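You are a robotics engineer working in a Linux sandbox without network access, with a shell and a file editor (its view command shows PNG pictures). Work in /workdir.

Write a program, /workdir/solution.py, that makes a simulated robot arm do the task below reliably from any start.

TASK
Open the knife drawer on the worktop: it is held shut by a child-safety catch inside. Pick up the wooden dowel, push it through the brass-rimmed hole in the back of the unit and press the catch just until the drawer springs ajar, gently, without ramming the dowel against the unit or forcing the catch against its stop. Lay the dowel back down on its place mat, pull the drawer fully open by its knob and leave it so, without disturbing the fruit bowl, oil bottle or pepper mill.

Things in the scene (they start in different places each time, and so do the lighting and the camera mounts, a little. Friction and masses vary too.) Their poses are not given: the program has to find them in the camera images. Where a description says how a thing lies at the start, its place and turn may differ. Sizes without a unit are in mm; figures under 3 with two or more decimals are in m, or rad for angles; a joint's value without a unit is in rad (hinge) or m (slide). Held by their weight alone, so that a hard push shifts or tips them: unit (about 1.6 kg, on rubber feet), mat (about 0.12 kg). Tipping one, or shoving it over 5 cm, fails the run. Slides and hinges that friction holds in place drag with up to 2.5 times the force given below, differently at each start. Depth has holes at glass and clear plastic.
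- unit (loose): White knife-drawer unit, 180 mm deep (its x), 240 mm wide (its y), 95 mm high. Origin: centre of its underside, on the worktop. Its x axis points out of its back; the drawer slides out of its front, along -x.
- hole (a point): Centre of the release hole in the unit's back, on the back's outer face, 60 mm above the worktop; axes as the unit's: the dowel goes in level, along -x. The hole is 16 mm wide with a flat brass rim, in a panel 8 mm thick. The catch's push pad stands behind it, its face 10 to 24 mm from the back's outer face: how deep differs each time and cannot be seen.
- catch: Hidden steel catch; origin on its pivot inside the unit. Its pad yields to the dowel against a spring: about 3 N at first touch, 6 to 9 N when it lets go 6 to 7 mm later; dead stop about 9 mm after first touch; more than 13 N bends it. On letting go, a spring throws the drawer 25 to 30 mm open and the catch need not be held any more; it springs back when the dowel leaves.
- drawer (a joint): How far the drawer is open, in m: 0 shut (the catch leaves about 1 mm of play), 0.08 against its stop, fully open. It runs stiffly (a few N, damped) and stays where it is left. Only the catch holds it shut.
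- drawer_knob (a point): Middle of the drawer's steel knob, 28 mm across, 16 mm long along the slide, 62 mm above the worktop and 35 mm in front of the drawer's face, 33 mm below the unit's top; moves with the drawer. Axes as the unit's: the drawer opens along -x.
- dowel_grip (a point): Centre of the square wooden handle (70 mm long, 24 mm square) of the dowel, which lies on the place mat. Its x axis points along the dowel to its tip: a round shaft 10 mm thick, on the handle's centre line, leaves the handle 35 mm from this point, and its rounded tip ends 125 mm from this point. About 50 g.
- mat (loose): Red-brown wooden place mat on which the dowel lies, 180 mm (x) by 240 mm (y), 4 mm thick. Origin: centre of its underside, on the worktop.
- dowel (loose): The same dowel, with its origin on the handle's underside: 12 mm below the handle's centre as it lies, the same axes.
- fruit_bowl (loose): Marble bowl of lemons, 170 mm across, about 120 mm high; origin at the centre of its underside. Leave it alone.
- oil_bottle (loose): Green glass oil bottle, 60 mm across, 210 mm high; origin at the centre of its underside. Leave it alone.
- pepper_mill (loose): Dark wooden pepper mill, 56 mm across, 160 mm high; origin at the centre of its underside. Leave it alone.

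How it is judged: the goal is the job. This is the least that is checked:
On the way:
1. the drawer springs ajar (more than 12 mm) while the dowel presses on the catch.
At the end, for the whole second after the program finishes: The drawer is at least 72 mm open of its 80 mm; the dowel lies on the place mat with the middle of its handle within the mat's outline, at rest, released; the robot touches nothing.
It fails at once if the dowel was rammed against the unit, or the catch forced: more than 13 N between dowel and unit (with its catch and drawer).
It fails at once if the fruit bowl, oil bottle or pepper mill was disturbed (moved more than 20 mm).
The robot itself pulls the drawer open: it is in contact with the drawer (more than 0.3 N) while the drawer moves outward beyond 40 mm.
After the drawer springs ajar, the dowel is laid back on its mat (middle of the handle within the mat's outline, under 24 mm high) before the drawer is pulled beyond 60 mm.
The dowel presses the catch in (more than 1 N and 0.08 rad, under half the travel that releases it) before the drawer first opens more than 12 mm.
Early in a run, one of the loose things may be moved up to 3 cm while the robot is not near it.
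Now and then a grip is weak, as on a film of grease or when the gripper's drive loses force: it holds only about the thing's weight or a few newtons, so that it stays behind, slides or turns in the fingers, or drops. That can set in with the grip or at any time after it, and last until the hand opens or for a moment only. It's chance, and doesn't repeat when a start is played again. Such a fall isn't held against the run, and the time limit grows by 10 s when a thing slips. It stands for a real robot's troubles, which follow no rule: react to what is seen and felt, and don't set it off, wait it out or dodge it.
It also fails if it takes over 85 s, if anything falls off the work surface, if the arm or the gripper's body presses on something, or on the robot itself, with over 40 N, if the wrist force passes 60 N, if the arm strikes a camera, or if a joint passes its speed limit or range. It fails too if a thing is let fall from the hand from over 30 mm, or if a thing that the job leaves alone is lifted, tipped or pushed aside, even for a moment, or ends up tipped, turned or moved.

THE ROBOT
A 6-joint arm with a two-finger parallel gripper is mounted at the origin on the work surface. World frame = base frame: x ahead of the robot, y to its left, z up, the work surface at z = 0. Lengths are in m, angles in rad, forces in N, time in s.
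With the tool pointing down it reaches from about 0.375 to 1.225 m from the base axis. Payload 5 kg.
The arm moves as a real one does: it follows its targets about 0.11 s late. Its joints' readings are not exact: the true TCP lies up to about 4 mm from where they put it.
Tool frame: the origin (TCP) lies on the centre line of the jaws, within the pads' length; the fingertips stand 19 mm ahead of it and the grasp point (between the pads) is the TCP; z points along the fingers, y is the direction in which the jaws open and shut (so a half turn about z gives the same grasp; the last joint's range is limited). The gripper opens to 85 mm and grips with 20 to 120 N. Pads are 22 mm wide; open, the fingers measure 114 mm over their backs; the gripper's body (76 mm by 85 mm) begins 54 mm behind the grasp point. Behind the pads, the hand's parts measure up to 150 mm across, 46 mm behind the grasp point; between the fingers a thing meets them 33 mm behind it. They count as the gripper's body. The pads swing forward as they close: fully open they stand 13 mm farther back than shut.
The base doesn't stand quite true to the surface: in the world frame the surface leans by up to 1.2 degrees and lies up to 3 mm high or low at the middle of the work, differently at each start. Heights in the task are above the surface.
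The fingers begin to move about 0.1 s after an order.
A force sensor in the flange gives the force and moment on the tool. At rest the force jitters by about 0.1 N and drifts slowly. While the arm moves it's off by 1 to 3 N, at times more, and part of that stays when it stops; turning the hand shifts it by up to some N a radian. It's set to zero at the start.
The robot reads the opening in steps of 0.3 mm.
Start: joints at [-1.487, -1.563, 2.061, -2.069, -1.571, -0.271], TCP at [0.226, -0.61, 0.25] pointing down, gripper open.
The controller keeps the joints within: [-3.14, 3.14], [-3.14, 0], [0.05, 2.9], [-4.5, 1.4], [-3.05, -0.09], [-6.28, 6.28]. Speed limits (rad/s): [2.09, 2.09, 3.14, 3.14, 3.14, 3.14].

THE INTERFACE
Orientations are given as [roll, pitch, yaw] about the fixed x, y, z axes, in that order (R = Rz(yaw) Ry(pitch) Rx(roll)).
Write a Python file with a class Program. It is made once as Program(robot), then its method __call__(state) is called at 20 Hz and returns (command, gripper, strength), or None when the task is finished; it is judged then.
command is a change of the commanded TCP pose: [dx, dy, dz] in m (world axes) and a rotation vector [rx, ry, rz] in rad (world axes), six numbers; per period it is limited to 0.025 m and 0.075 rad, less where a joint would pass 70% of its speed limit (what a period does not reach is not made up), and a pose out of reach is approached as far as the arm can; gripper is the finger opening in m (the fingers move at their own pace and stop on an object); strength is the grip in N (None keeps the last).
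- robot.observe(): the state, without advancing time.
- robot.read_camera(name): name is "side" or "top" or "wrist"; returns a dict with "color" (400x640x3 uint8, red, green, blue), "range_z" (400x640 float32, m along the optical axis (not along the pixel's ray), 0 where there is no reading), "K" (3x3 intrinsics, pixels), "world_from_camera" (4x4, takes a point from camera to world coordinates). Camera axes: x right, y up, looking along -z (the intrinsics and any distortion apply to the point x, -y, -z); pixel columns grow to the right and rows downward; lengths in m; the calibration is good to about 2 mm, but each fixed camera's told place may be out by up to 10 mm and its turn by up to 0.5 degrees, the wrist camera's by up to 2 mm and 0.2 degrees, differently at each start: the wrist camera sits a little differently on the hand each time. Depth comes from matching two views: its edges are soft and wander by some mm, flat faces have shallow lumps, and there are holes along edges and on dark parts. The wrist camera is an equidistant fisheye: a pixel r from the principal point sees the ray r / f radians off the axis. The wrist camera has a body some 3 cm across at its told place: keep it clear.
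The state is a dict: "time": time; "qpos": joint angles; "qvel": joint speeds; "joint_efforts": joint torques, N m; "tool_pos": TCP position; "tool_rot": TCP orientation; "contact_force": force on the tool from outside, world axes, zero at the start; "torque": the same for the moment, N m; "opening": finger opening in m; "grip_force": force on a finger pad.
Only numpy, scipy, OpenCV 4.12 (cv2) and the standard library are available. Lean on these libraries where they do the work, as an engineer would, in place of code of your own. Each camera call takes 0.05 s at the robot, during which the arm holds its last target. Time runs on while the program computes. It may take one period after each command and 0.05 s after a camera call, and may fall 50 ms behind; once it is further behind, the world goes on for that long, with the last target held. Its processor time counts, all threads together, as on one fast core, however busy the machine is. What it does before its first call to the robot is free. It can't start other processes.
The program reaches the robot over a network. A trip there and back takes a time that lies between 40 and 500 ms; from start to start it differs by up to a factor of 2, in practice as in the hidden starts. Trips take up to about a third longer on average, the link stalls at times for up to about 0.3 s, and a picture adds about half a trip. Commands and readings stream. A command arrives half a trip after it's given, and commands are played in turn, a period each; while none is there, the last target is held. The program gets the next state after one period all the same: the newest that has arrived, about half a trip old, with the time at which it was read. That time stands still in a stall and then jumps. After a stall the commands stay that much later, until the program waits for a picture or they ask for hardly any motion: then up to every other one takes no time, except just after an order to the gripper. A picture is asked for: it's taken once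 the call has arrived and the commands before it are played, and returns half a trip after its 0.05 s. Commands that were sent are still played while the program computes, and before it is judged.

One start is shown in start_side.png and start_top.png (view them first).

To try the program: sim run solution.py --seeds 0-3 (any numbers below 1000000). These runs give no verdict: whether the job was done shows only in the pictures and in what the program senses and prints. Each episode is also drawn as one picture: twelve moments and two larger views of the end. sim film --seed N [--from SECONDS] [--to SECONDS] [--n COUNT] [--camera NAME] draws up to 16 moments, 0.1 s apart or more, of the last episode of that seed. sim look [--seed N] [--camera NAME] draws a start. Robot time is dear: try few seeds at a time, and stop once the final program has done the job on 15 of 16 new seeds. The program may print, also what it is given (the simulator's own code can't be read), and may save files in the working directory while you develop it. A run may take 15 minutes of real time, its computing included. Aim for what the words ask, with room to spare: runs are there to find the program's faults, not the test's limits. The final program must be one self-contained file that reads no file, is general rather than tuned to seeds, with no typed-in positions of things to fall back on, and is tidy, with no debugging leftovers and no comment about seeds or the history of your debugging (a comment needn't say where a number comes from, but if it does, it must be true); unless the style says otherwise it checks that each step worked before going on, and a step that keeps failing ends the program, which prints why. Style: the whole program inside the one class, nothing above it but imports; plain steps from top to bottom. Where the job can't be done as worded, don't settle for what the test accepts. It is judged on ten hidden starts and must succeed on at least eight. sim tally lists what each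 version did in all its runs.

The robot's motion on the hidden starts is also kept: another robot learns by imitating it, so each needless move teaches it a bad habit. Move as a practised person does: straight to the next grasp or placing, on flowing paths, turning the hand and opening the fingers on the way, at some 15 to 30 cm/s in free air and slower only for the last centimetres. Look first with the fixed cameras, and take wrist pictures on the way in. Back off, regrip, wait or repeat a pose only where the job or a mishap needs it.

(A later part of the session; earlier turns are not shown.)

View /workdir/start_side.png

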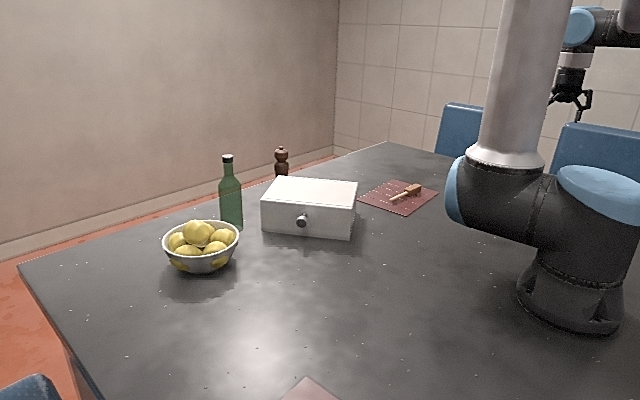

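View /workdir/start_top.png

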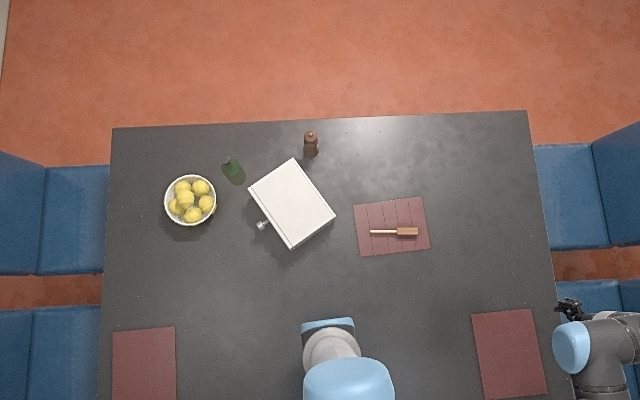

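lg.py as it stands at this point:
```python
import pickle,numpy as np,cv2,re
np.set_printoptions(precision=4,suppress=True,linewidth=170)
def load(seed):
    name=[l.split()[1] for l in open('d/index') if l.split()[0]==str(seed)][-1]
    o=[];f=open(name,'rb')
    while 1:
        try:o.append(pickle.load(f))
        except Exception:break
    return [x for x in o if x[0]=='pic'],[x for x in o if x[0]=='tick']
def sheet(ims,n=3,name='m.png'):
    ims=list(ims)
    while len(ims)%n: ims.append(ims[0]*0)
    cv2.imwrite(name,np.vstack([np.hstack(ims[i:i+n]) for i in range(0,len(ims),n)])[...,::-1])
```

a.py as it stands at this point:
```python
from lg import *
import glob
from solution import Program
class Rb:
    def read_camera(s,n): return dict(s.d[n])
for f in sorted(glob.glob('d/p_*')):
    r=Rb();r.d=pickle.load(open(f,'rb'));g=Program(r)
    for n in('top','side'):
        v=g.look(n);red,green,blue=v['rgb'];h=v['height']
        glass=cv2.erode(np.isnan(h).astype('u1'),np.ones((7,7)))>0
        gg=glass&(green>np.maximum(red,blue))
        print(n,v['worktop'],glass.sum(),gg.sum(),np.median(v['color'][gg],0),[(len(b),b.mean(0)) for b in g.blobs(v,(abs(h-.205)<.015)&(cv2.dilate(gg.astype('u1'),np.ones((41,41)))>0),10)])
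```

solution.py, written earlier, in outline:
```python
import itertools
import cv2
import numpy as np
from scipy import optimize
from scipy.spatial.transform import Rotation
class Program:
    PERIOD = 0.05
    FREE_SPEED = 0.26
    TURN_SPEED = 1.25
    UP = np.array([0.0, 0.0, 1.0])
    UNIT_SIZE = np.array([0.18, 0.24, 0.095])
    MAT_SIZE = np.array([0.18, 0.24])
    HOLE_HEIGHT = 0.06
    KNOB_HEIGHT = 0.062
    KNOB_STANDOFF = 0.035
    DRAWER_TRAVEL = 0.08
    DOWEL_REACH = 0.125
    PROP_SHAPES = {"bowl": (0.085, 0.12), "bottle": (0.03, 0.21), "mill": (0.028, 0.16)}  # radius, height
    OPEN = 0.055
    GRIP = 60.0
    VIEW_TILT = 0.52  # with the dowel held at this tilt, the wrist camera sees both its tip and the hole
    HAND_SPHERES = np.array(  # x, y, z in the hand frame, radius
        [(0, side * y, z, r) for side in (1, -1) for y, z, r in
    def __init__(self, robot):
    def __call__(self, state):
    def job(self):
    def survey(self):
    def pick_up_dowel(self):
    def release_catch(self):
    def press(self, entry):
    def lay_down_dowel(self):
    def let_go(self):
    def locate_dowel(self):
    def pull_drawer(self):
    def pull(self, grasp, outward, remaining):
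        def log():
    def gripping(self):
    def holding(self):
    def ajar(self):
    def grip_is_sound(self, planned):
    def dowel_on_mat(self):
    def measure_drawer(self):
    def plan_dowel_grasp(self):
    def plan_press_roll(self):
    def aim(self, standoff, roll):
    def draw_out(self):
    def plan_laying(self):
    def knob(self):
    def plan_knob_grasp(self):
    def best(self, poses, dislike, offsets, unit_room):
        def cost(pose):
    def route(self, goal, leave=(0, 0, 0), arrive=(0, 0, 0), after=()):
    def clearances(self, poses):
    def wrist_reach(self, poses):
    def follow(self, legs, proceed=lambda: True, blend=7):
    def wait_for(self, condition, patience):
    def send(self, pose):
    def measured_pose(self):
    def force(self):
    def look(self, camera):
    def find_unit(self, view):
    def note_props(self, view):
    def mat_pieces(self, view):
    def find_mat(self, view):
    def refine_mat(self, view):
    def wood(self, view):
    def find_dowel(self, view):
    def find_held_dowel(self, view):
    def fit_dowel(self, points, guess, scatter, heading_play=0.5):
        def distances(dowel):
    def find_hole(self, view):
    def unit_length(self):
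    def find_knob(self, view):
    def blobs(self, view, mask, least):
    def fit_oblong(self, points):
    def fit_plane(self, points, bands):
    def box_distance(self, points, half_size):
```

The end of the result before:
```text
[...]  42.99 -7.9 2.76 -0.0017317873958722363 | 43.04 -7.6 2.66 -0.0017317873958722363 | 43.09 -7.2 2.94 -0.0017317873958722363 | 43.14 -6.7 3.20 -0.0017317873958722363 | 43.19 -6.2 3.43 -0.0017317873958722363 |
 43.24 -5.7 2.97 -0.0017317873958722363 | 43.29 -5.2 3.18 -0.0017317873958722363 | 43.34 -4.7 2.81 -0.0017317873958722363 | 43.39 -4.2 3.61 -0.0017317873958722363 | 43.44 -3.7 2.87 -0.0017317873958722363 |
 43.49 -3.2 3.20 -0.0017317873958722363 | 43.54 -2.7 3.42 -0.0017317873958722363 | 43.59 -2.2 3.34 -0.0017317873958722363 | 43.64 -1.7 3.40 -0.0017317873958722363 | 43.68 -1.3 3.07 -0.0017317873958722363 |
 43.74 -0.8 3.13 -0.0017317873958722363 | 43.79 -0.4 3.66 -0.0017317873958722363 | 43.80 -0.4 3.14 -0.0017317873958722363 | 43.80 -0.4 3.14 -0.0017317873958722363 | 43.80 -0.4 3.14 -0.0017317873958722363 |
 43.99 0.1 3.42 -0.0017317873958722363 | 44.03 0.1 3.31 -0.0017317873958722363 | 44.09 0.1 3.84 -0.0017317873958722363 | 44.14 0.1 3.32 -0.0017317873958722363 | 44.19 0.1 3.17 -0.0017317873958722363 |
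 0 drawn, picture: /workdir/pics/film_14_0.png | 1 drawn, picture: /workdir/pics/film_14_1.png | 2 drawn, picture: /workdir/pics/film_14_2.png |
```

```bash
cd /workdir; awk '/^seed/{print ""; print $1,$2} /PULL/{printf "%s:%s ", $3,$4}' d/last.txt; awk '/^seed/{print ""; print $1,$2;n=0} /PRESS/&&$6!="None"&&n++<60{printf "%s:%s ", $4,$5}' d/last.txt; cat > a.py <<'E'
from lg import *
ims=[]
for s in range(3):
    p,t=load(s)
    w=[x for x in p if x[1]=='wrist'][-1][2];sd=[x for x in p if x[1]=='side'][-1][2]
    z=w['range_z'];h=cv2.applyColorMap(np.clip((z-.15)/.1*255,0,255).astype('uint8'),cv2.COLORMAP_TURBO)[...,::-1].copy();h[z==0]=0
    ims+=[cv2.resize(a[150:350,160:480],(640,400)) for a in(w['color'],h)]+[cv2.resize(sd['color'][100:300,160:480],(640,400))]
sheet(ims)
E
python3 a.py
```

View /workdir/m.png

View /workdir/pics/film_14_2.png

```text

seed 0:
-0.0:0.00 -0.1:0.34 -0.1:0.56 -0.0:1.21 0.1:2.68 0.5:3.92 1.1:3.34 3.1:4.29 4.9:4.39 7.4:4.49 10.7:4.59 13.1:4.77 16.6:4.33 19.6:4.16 22.6:3.95 25.6:4.13 28.6:3.44 31.6:3.52 34.1:4.41 37.0:3.25 39.7:3.85 42.3:3.01 43.8:3.40 45.1:2.90 46.2:3.74 46.7:3.13 47.4:3.39 47.9:3.15 48.4:2.54 48.9:3.33 49.4:3.34 49.9:3.37 50.3:2.83 50.9:3.27 51.4:3.04 51.9:3.17 52.3:2.92 52.9:3.33 53.4:3.29 53.9:2.90 54.3:3.08 54.6:3.26 54.8:6.84 54.9:6.81 54.9:7.44 54.9:7.26 54.9:7.56 54.9:7.42 54.9:7.27 54.9:7.24 
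seed 1:
-0.1:0.00 -0.1:0.65 -0.1:0.84 -0.1:1.88 0.1:4.56 0.5:5.17 1.8:5.38 3.6:6.00 6.0:4.88 8.6:5.54 11.0:5.03 14.5:6.53 17.5:5.86 20.5:5.64 23.5:5.72 26.5:5.47 29.5:4.77 32.5:5.53 35.0:5.74 38.3:5.55 40.8:4.86 42.9:4.44 44.4:4.77 45.5:4.44 46.2:4.18 46.8:4.28 47.5:4.38 47.9:4.90 48.5:4.64 49.0:4.08 49.5:4.84 50.0:4.91 50.4:4.30 51.0:4.85 51.5:4.83 52.0:4.46 52.5:4.14 52.9:4.38 53.4:4.80 53.9:4.32 54.3:4.63 54.7:4.39 54.9:4.64 55.0:4.71 55.1:4.37 55.1:4.78 55.1:4.46 55.1:4.63 55.1:4.62 55.1:4.69 
seed 2:
-0.1:0.00 -0.1:-1.07 -0.1:-0.57 -0.1:-0.03 -0.0:1.72 0.4:2.20 1.4:3.14 2.9:2.56 5.1:4.05 5.1:4.05 5.1:4.05 5.1:4.05 5.1:4.05 14.5:2.29 14.9:3.54 16.2:3.47 18.5:3.34 21.2:3.43 24.1:3.03 27.0:3.22 30.0:2.79 33.0:2.71 35.9:2.34 38.2:2.22 40.9:2.33 42.5:2.76 44.1:2.42 45.0:1.71 45.7:2.19 46.3:1.81 46.8:2.14 47.4:1.90 47.9:1.87 48.4:1.84 48.9:2.10 49.4:2.40 49.9:2.14 50.4:2.13 50.9:2.25 51.4:1.93 51.9:1.96 52.4:2.10 52.8:2.31 53.3:2.28 53.7:1.63 54.0:2.47 54.1:1.71 54.2:1.81 54.2:2.18 0.0:0.00 0.0:0.37 -0.0:0.25 -0.1:-0.35 -0.2:-0.74 -0.6:-0.81 -1.6:-0.62 -3.0:-0.93 -4.7:-1.81 -6.3:-0.96 -7.5:-0.48 -8.1:0.13 -8.2:-0.15 -7.9:2.76 -7.6:2.66 -7.2:2.94 -6.7:3.20 -6.2:3.43 -5.7:2.97 -5.2:3.18 -4.7:2.81 -4.2:3.61 -3.7:2.87 -3.2:3.20 -2.7:3.42 -2.2:3.34 -1.7:3.40 -1.3:3.07 -0.8:3.13 -0.4:3.66 -0.4:3.14 -0.4:3.14 -0.4:3.14 0.1:3.42 0.1:3.31 0.1:3.84 0.1:3.32 0.1:3.17 
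seed 0

seed 1

seed 2

seed 0:
14.69:3.14 14.90:3.93 15.16:4.55 15.46:4.27 15.85:4.31 16.20:4.41 16.40:4.67 16.54:4.90 16.72:4.72 16.87:4.94 17.02:4.80 17.16:4.95 17.32:4.65 17.47:4.85 17.59:4.78 17.74:5.26 17.88:5.04 18.03:4.81 18.20:4.72 18.35:4.81 18.49:4.83 18.61:5.06 18.75:5.07 18.87:5.04 19.02:5.47 19.18:5.19 19.31:5.24 19.45:5.37 19.62:5.26 19.77:5.32 19.91:5.29 20.05:5.82 20.18:5.52 20.33:5.21 20.51:5.14 20.67:5.39 20.79:5.07 20.96:5.50 21.10:5.30 21.23:5.27 21.40:5.22 21.51:5.33 21.68:5.27 21.79:5.67 21.84:5.95 21.87:5.56 21.87:5.78 21.88:5.70 21.88:5.70 21.87:5.52 21.88:5.80 21.88:5.81 21.87:5.54 21.88:5.58 21.88:5.58 21.88:5.39 21.87:5.84 21.87:5.67 21.88:5.14 21.88:5.49 
seed 1:
16.91:2.76 17.21:3.94 17.53:4.55 17.93:4.99 18.15:4.79 18.34:5.03 18.49:4.92 18.63:4.93 18.78:5.22 18.93:5.14 19.05:5.15 19.22:5.11 19.38:5.13 19.51:4.63 19.66:5.24 19.80:5.49 19.94:5.26 20.11:5.16 20.26:4.96 20.41:4.70 20.56:4.98 20.70:5.24 20.82:5.34 21.00:5.57 21.12:5.67 21.28:5.71 21.43:5.25 21.55:5.84 21.72:6.08 21.86:5.99 21.98:5.86 22.15:6.23 22.29:6.05 22.42:5.88 22.59:5.91 22.74:5.83 22.90:6.16 23.04:6.43 23.15:6.46 23.33:6.58 23.48:6.23 23.60:6.22 23.75:6.43 23.91:6.45 24.01:6.48 24.09:6.59 24.11:6.69 24.12:6.43 24.12:6.44 24.13:6.32 24.12:6.33 24.13:6.51 24.13:6.42 24.12:6.21 24.13:6.40 24.13:6.18 24.13:6.15 24.13:6.45 24.13:6.30 24.13:6.32 
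seed 2:
11.72:3.12 12.02:3.98 12.41:4.07 12.77:4.40 13.03:4.24 13.13:4.23 13.13:4.23 13.53:4.74 13.63:4.44 13.76:4.72 13.91:4.38 14.07:4.89 14.23:4.45 14.34:4.38 14.51:4.96 14.66:4.63 14.80:4.80 14.94:4.93 15.09:4.96 15.23:4.85 15.38:4.70 15.53:5.19 15.69:5.04 15.82:5.06 15.97:5.19 16.13:5.16 16.24:4.99 16.41:4.89 16.53:5.17 16.69:5.48 16.84:5.66 16.98:5.48 17.12:6.14 17.26:5.53 17.40:5.46 17.59:5.65 17.73:5.77 17.87:5.67 18.01:5.49 18.15:5.56 18.30:5.52 18.45:5.93 18.57:5.71 18.71:5.85 18.78:5.75 18.82:5.26 18.83:5.93 18.83:5.55 18.84:5.57 18.83:5.62 18.83:5.82 18.84:5.90 18.83:5.68 18.84:5.89 18.84:5.86 18.83:5.73 18.83:5.25 18.83:5.88 18.83:5.65 18.83:5.76 
seed 0

seed 1

seed 2
```

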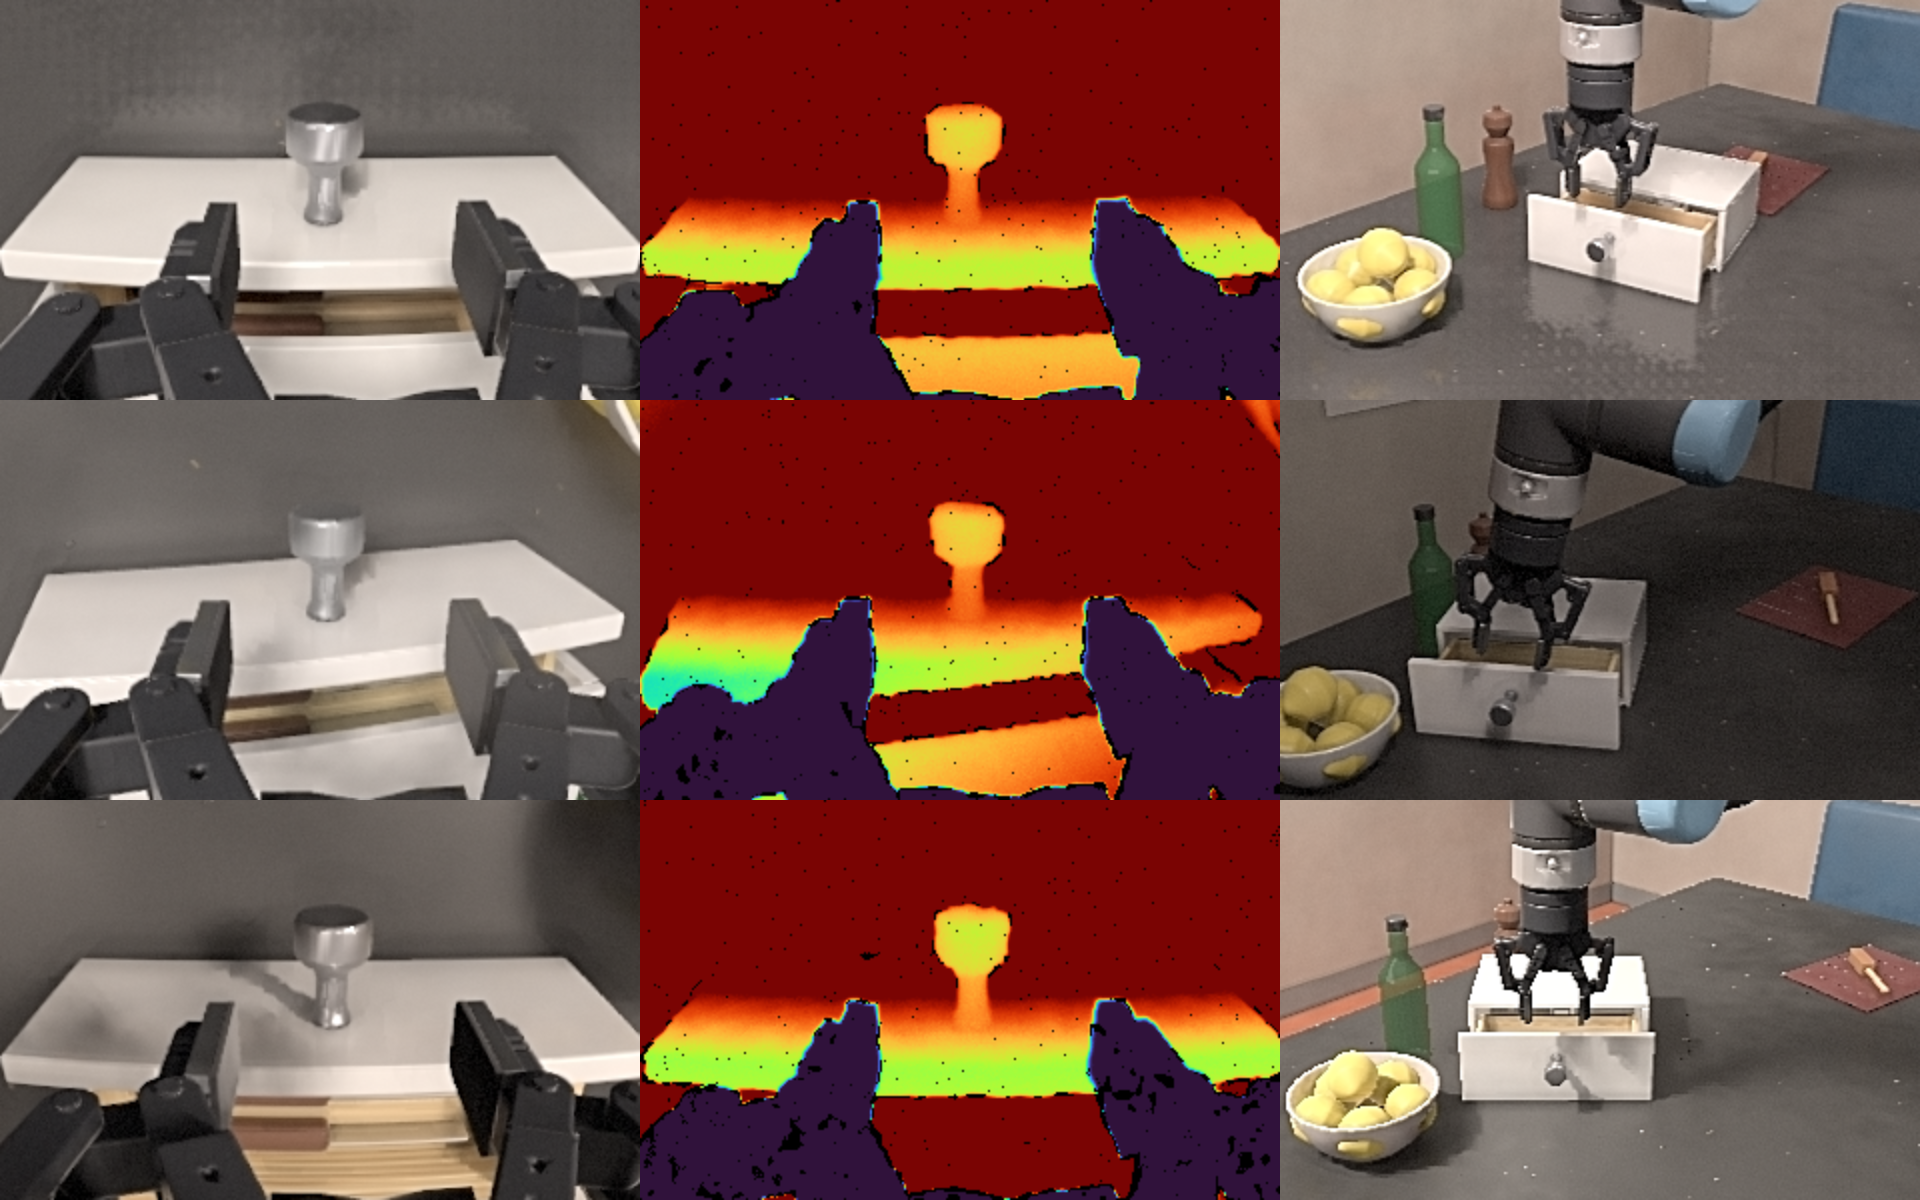

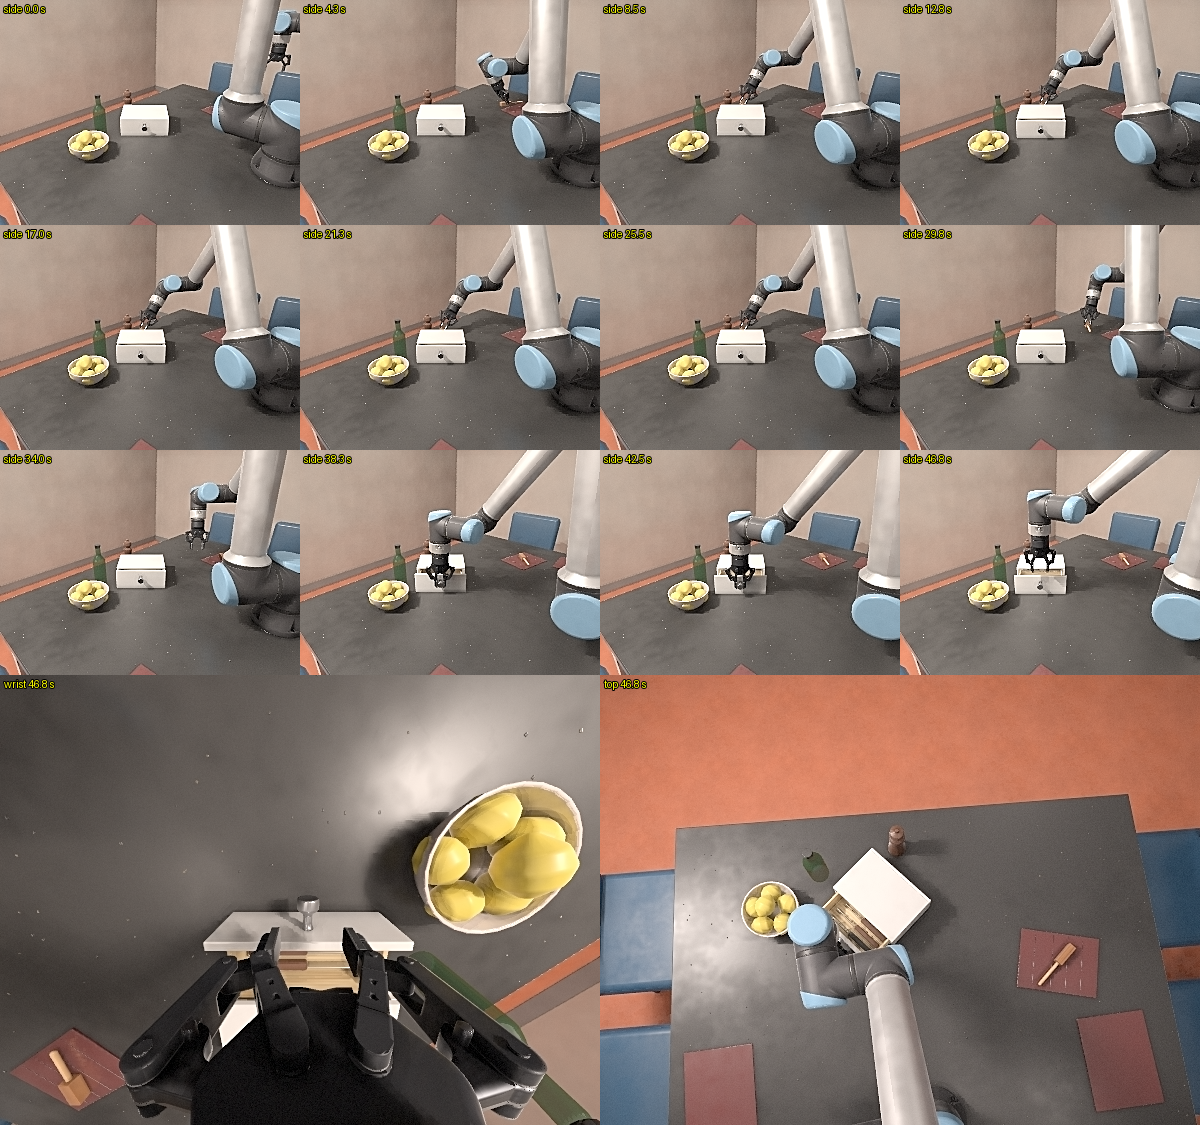

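```bash
cd /workdir; cat > a.py <<'E'
from lg import *
from solution import Program
class Rb:
    def read_camera(s,n): return dict(s.c)
for s in range(3):
    p,t=load(s)
    ws=[x for x in p if x[1]=='wrist' and x[4]['drawer']>0 and abs(x[4]['pose'][4])<.3]
    for x in ws:
        r=Rb();r.c=x[2];g=Program(r);g.__dict__.update(x[4]);v=g.look('wrist')
        L=(v['points'].reshape(-1,3)-g.knob())@g.unit_axes();X,Y,Z=L.T
        f=L[(abs(X-.035)<.02)&(abs(Y)<.1)&(abs(Z)<.025)];w=g.fit_plane(f[:,[1,2,0]],(.005,.002))
        e=L[(abs(X-w[2]-.004)<.006)&(Z>-.02)&(abs(Y)<.14)]
        top=L[(abs(Z-.033)<.01)&(abs(Y)<.02)&(X>w[2]+.002)&(X<.2)];zt=np.median(top[:,2]);top=top[abs(top[:,2]-zt)<.003];xs=np.sort(top[:,0]);i=np.argmax(np.diff(xs))
        print(s,g.pose[3:],'drawer',round(g.drawer,4),'face',w,'ends',np.percentile(e[:,1],[.2,99.8]),'top',zt,'edges',xs[[i,i+1]]-w[2],np.percentile(xs[i+1:],3)-w[2],v['worktop'])
    k=[x for x in t if 'pull_drawer' in x[5]][30:]
    U=g.unit_axes();F=np.array([x[1]['contact_force']@U for x in k]);print(np.c_[[x[1]['time'] for x in k],F-F[0],[x[1]['opening'] for x in k]][:100:5].round(3))
E
python3 a.py
```

```text
0 [-4.4308  0.      0.    ] drawer 0.0253 face [-0.0016  0.001   0.0336] ends [-0.1245  0.1189] top 0.030988738596439303 edges [0.012  0.0361] 0.037412284940108606 [-0.0051  0.0001  0.0049]
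[[32.592  0.     0.     0.     0.055]
 [32.833  0.122  1.187 -0.047  0.055]
 [33.083 -1.483  1.496  1.308  0.055]
 [33.342 -0.132  2.143  2.748  0.055]
 [33.858 -0.214  1.453  2.463  0.055]
 [34.108 -0.929  1.454  2.788  0.055]
 [34.358 -0.676  1.944  1.663  0.055]
 [34.608 -0.534  0.6    1.227  0.055]
 [34.85  -0.877  1.512  1.58   0.045]
 [35.108 -1.22  -4.455 10.832  0.026]
 [35.358  2.492 -4.928  9.438  0.026]
 [35.608  2.5   -4.69   6.707  0.026]
 [35.858  1.659 -4.553  4.838  0.026]
 [36.1    1.54  -3.918  4.514  0.026]
 [36.358  1.276 -4.371  3.582  0.026]
 [36.592  0.96  -3.715  4.174  0.026]
 [36.858  1.467 -4.271  4.065  0.026]
 [37.1    4.948 -1.535  2.166  0.026]
 [37.358  5.515 -1.086  1.422  0.026]
 [37.608  5.656 -1.591  1.586  0.026]]
1 [-4.1784  0.     -0.2   ] drawer 0.0259 face [-0.0009  0.0013  0.0341] ends [-0.1241  0.1179] top 0.029759697258472384 edges [0.0118 0.0347] 0.03626444732620967 [-0.0035 -0.0066  0.0044]
[[33.55   0.     0.     0.     0.055]
 [33.808  1.388  1.036 -0.505  0.055]
 [34.058  2.024 -0.405  0.527  0.055]
 [34.308  1.28  -1.464 -0.36   0.055]
 [34.55   0.65   1.447  0.327  0.055]
 [34.942  0.942 -0.041 -0.677  0.055]
 [35.192  1.104 -0.378 -0.355  0.055]
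 [35.442 -0.131  1.296 -0.336  0.055]
 [35.692  0.787  0.379  0.067  0.055]
 [35.942  0.157  0.064 -0.142  0.054]
 [36.192 -0.624 -3.604 10.825  0.026]
 [36.442  4.043 -3.485  6.974  0.026]
 [36.692  5.174 -2.788  5.446  0.026]
 [36.942  3.365 -2.602  2.821  0.026]
 [37.192  3.021 -2.403  1.628  0.026]
 [37.442  2.962 -2.595  1.646  0.026]
 [37.692  3.479 -2.644  1.223  0.026]
 [37.942  2.721 -3.035  1.596  0.026]
 [38.192  2.947 -2.813  0.504  0.026]
 [38.442  3.027 -2.773  1.103  0.026]]
2 [-3.9754  0.      0.    ] drawer 0.0241 face [-0.0018  0.0078  0.0314] ends [-0.1253  0.1171] top 0.030448954880237522 edges [0.0139 0.0358] 0.03682296412614099 [-0.0061  0.0009  0.0033]
2 [-3.9754  0.      0.    ] drawer 0.0721 face [0.0005 0.0047 0.0254] ends [-0.1251  0.1175] top 0.030598800957202854 edges [0.0125 0.013 ] 0.012965015761523212 [-0.0067  0.0006  0.0034]
[[34.092  0.     0.     0.     0.055]
 [34.342  0.037 -1.703 -0.437  0.055]
 [34.592 -3.266  0.779 -1.936  0.055]
 [34.833  0.54  -1.372 -2.172  0.055]
 [35.092  0.338 -1.501 -2.656  0.055]
 [35.342  0.186 -1.582 -2.061  0.055]
 [35.592 -1.991 -0.76  -1.553  0.055]
 [36.042 -0.541 -0.851 -1.195  0.055]
 [36.292 -1.027 -1.217 -3.02   0.055]
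 [36.542 -0.268 -1.117 -0.697  0.055]
 [36.783 -0.482 -0.371 -2.222  0.055]
 [37.042 -0.269 -0.69  -1.859  0.044]
 [37.292 -0.83  -5.226  5.689  0.026]
 [37.542  2.283 -6.044  3.664  0.026]
 [37.592  3.767 -6.042  3.808  0.026]
 [38.042  3.144 -6.908  2.896  0.026]
 [38.292  2.033 -7.009  0.295  0.026]
 [38.542  1.397 -5.221  0.206  0.026]
 [38.792  1.565 -5.635  0.318  0.026]
 [39.042  1.82  -5.793 -0.011  0.026]]
```

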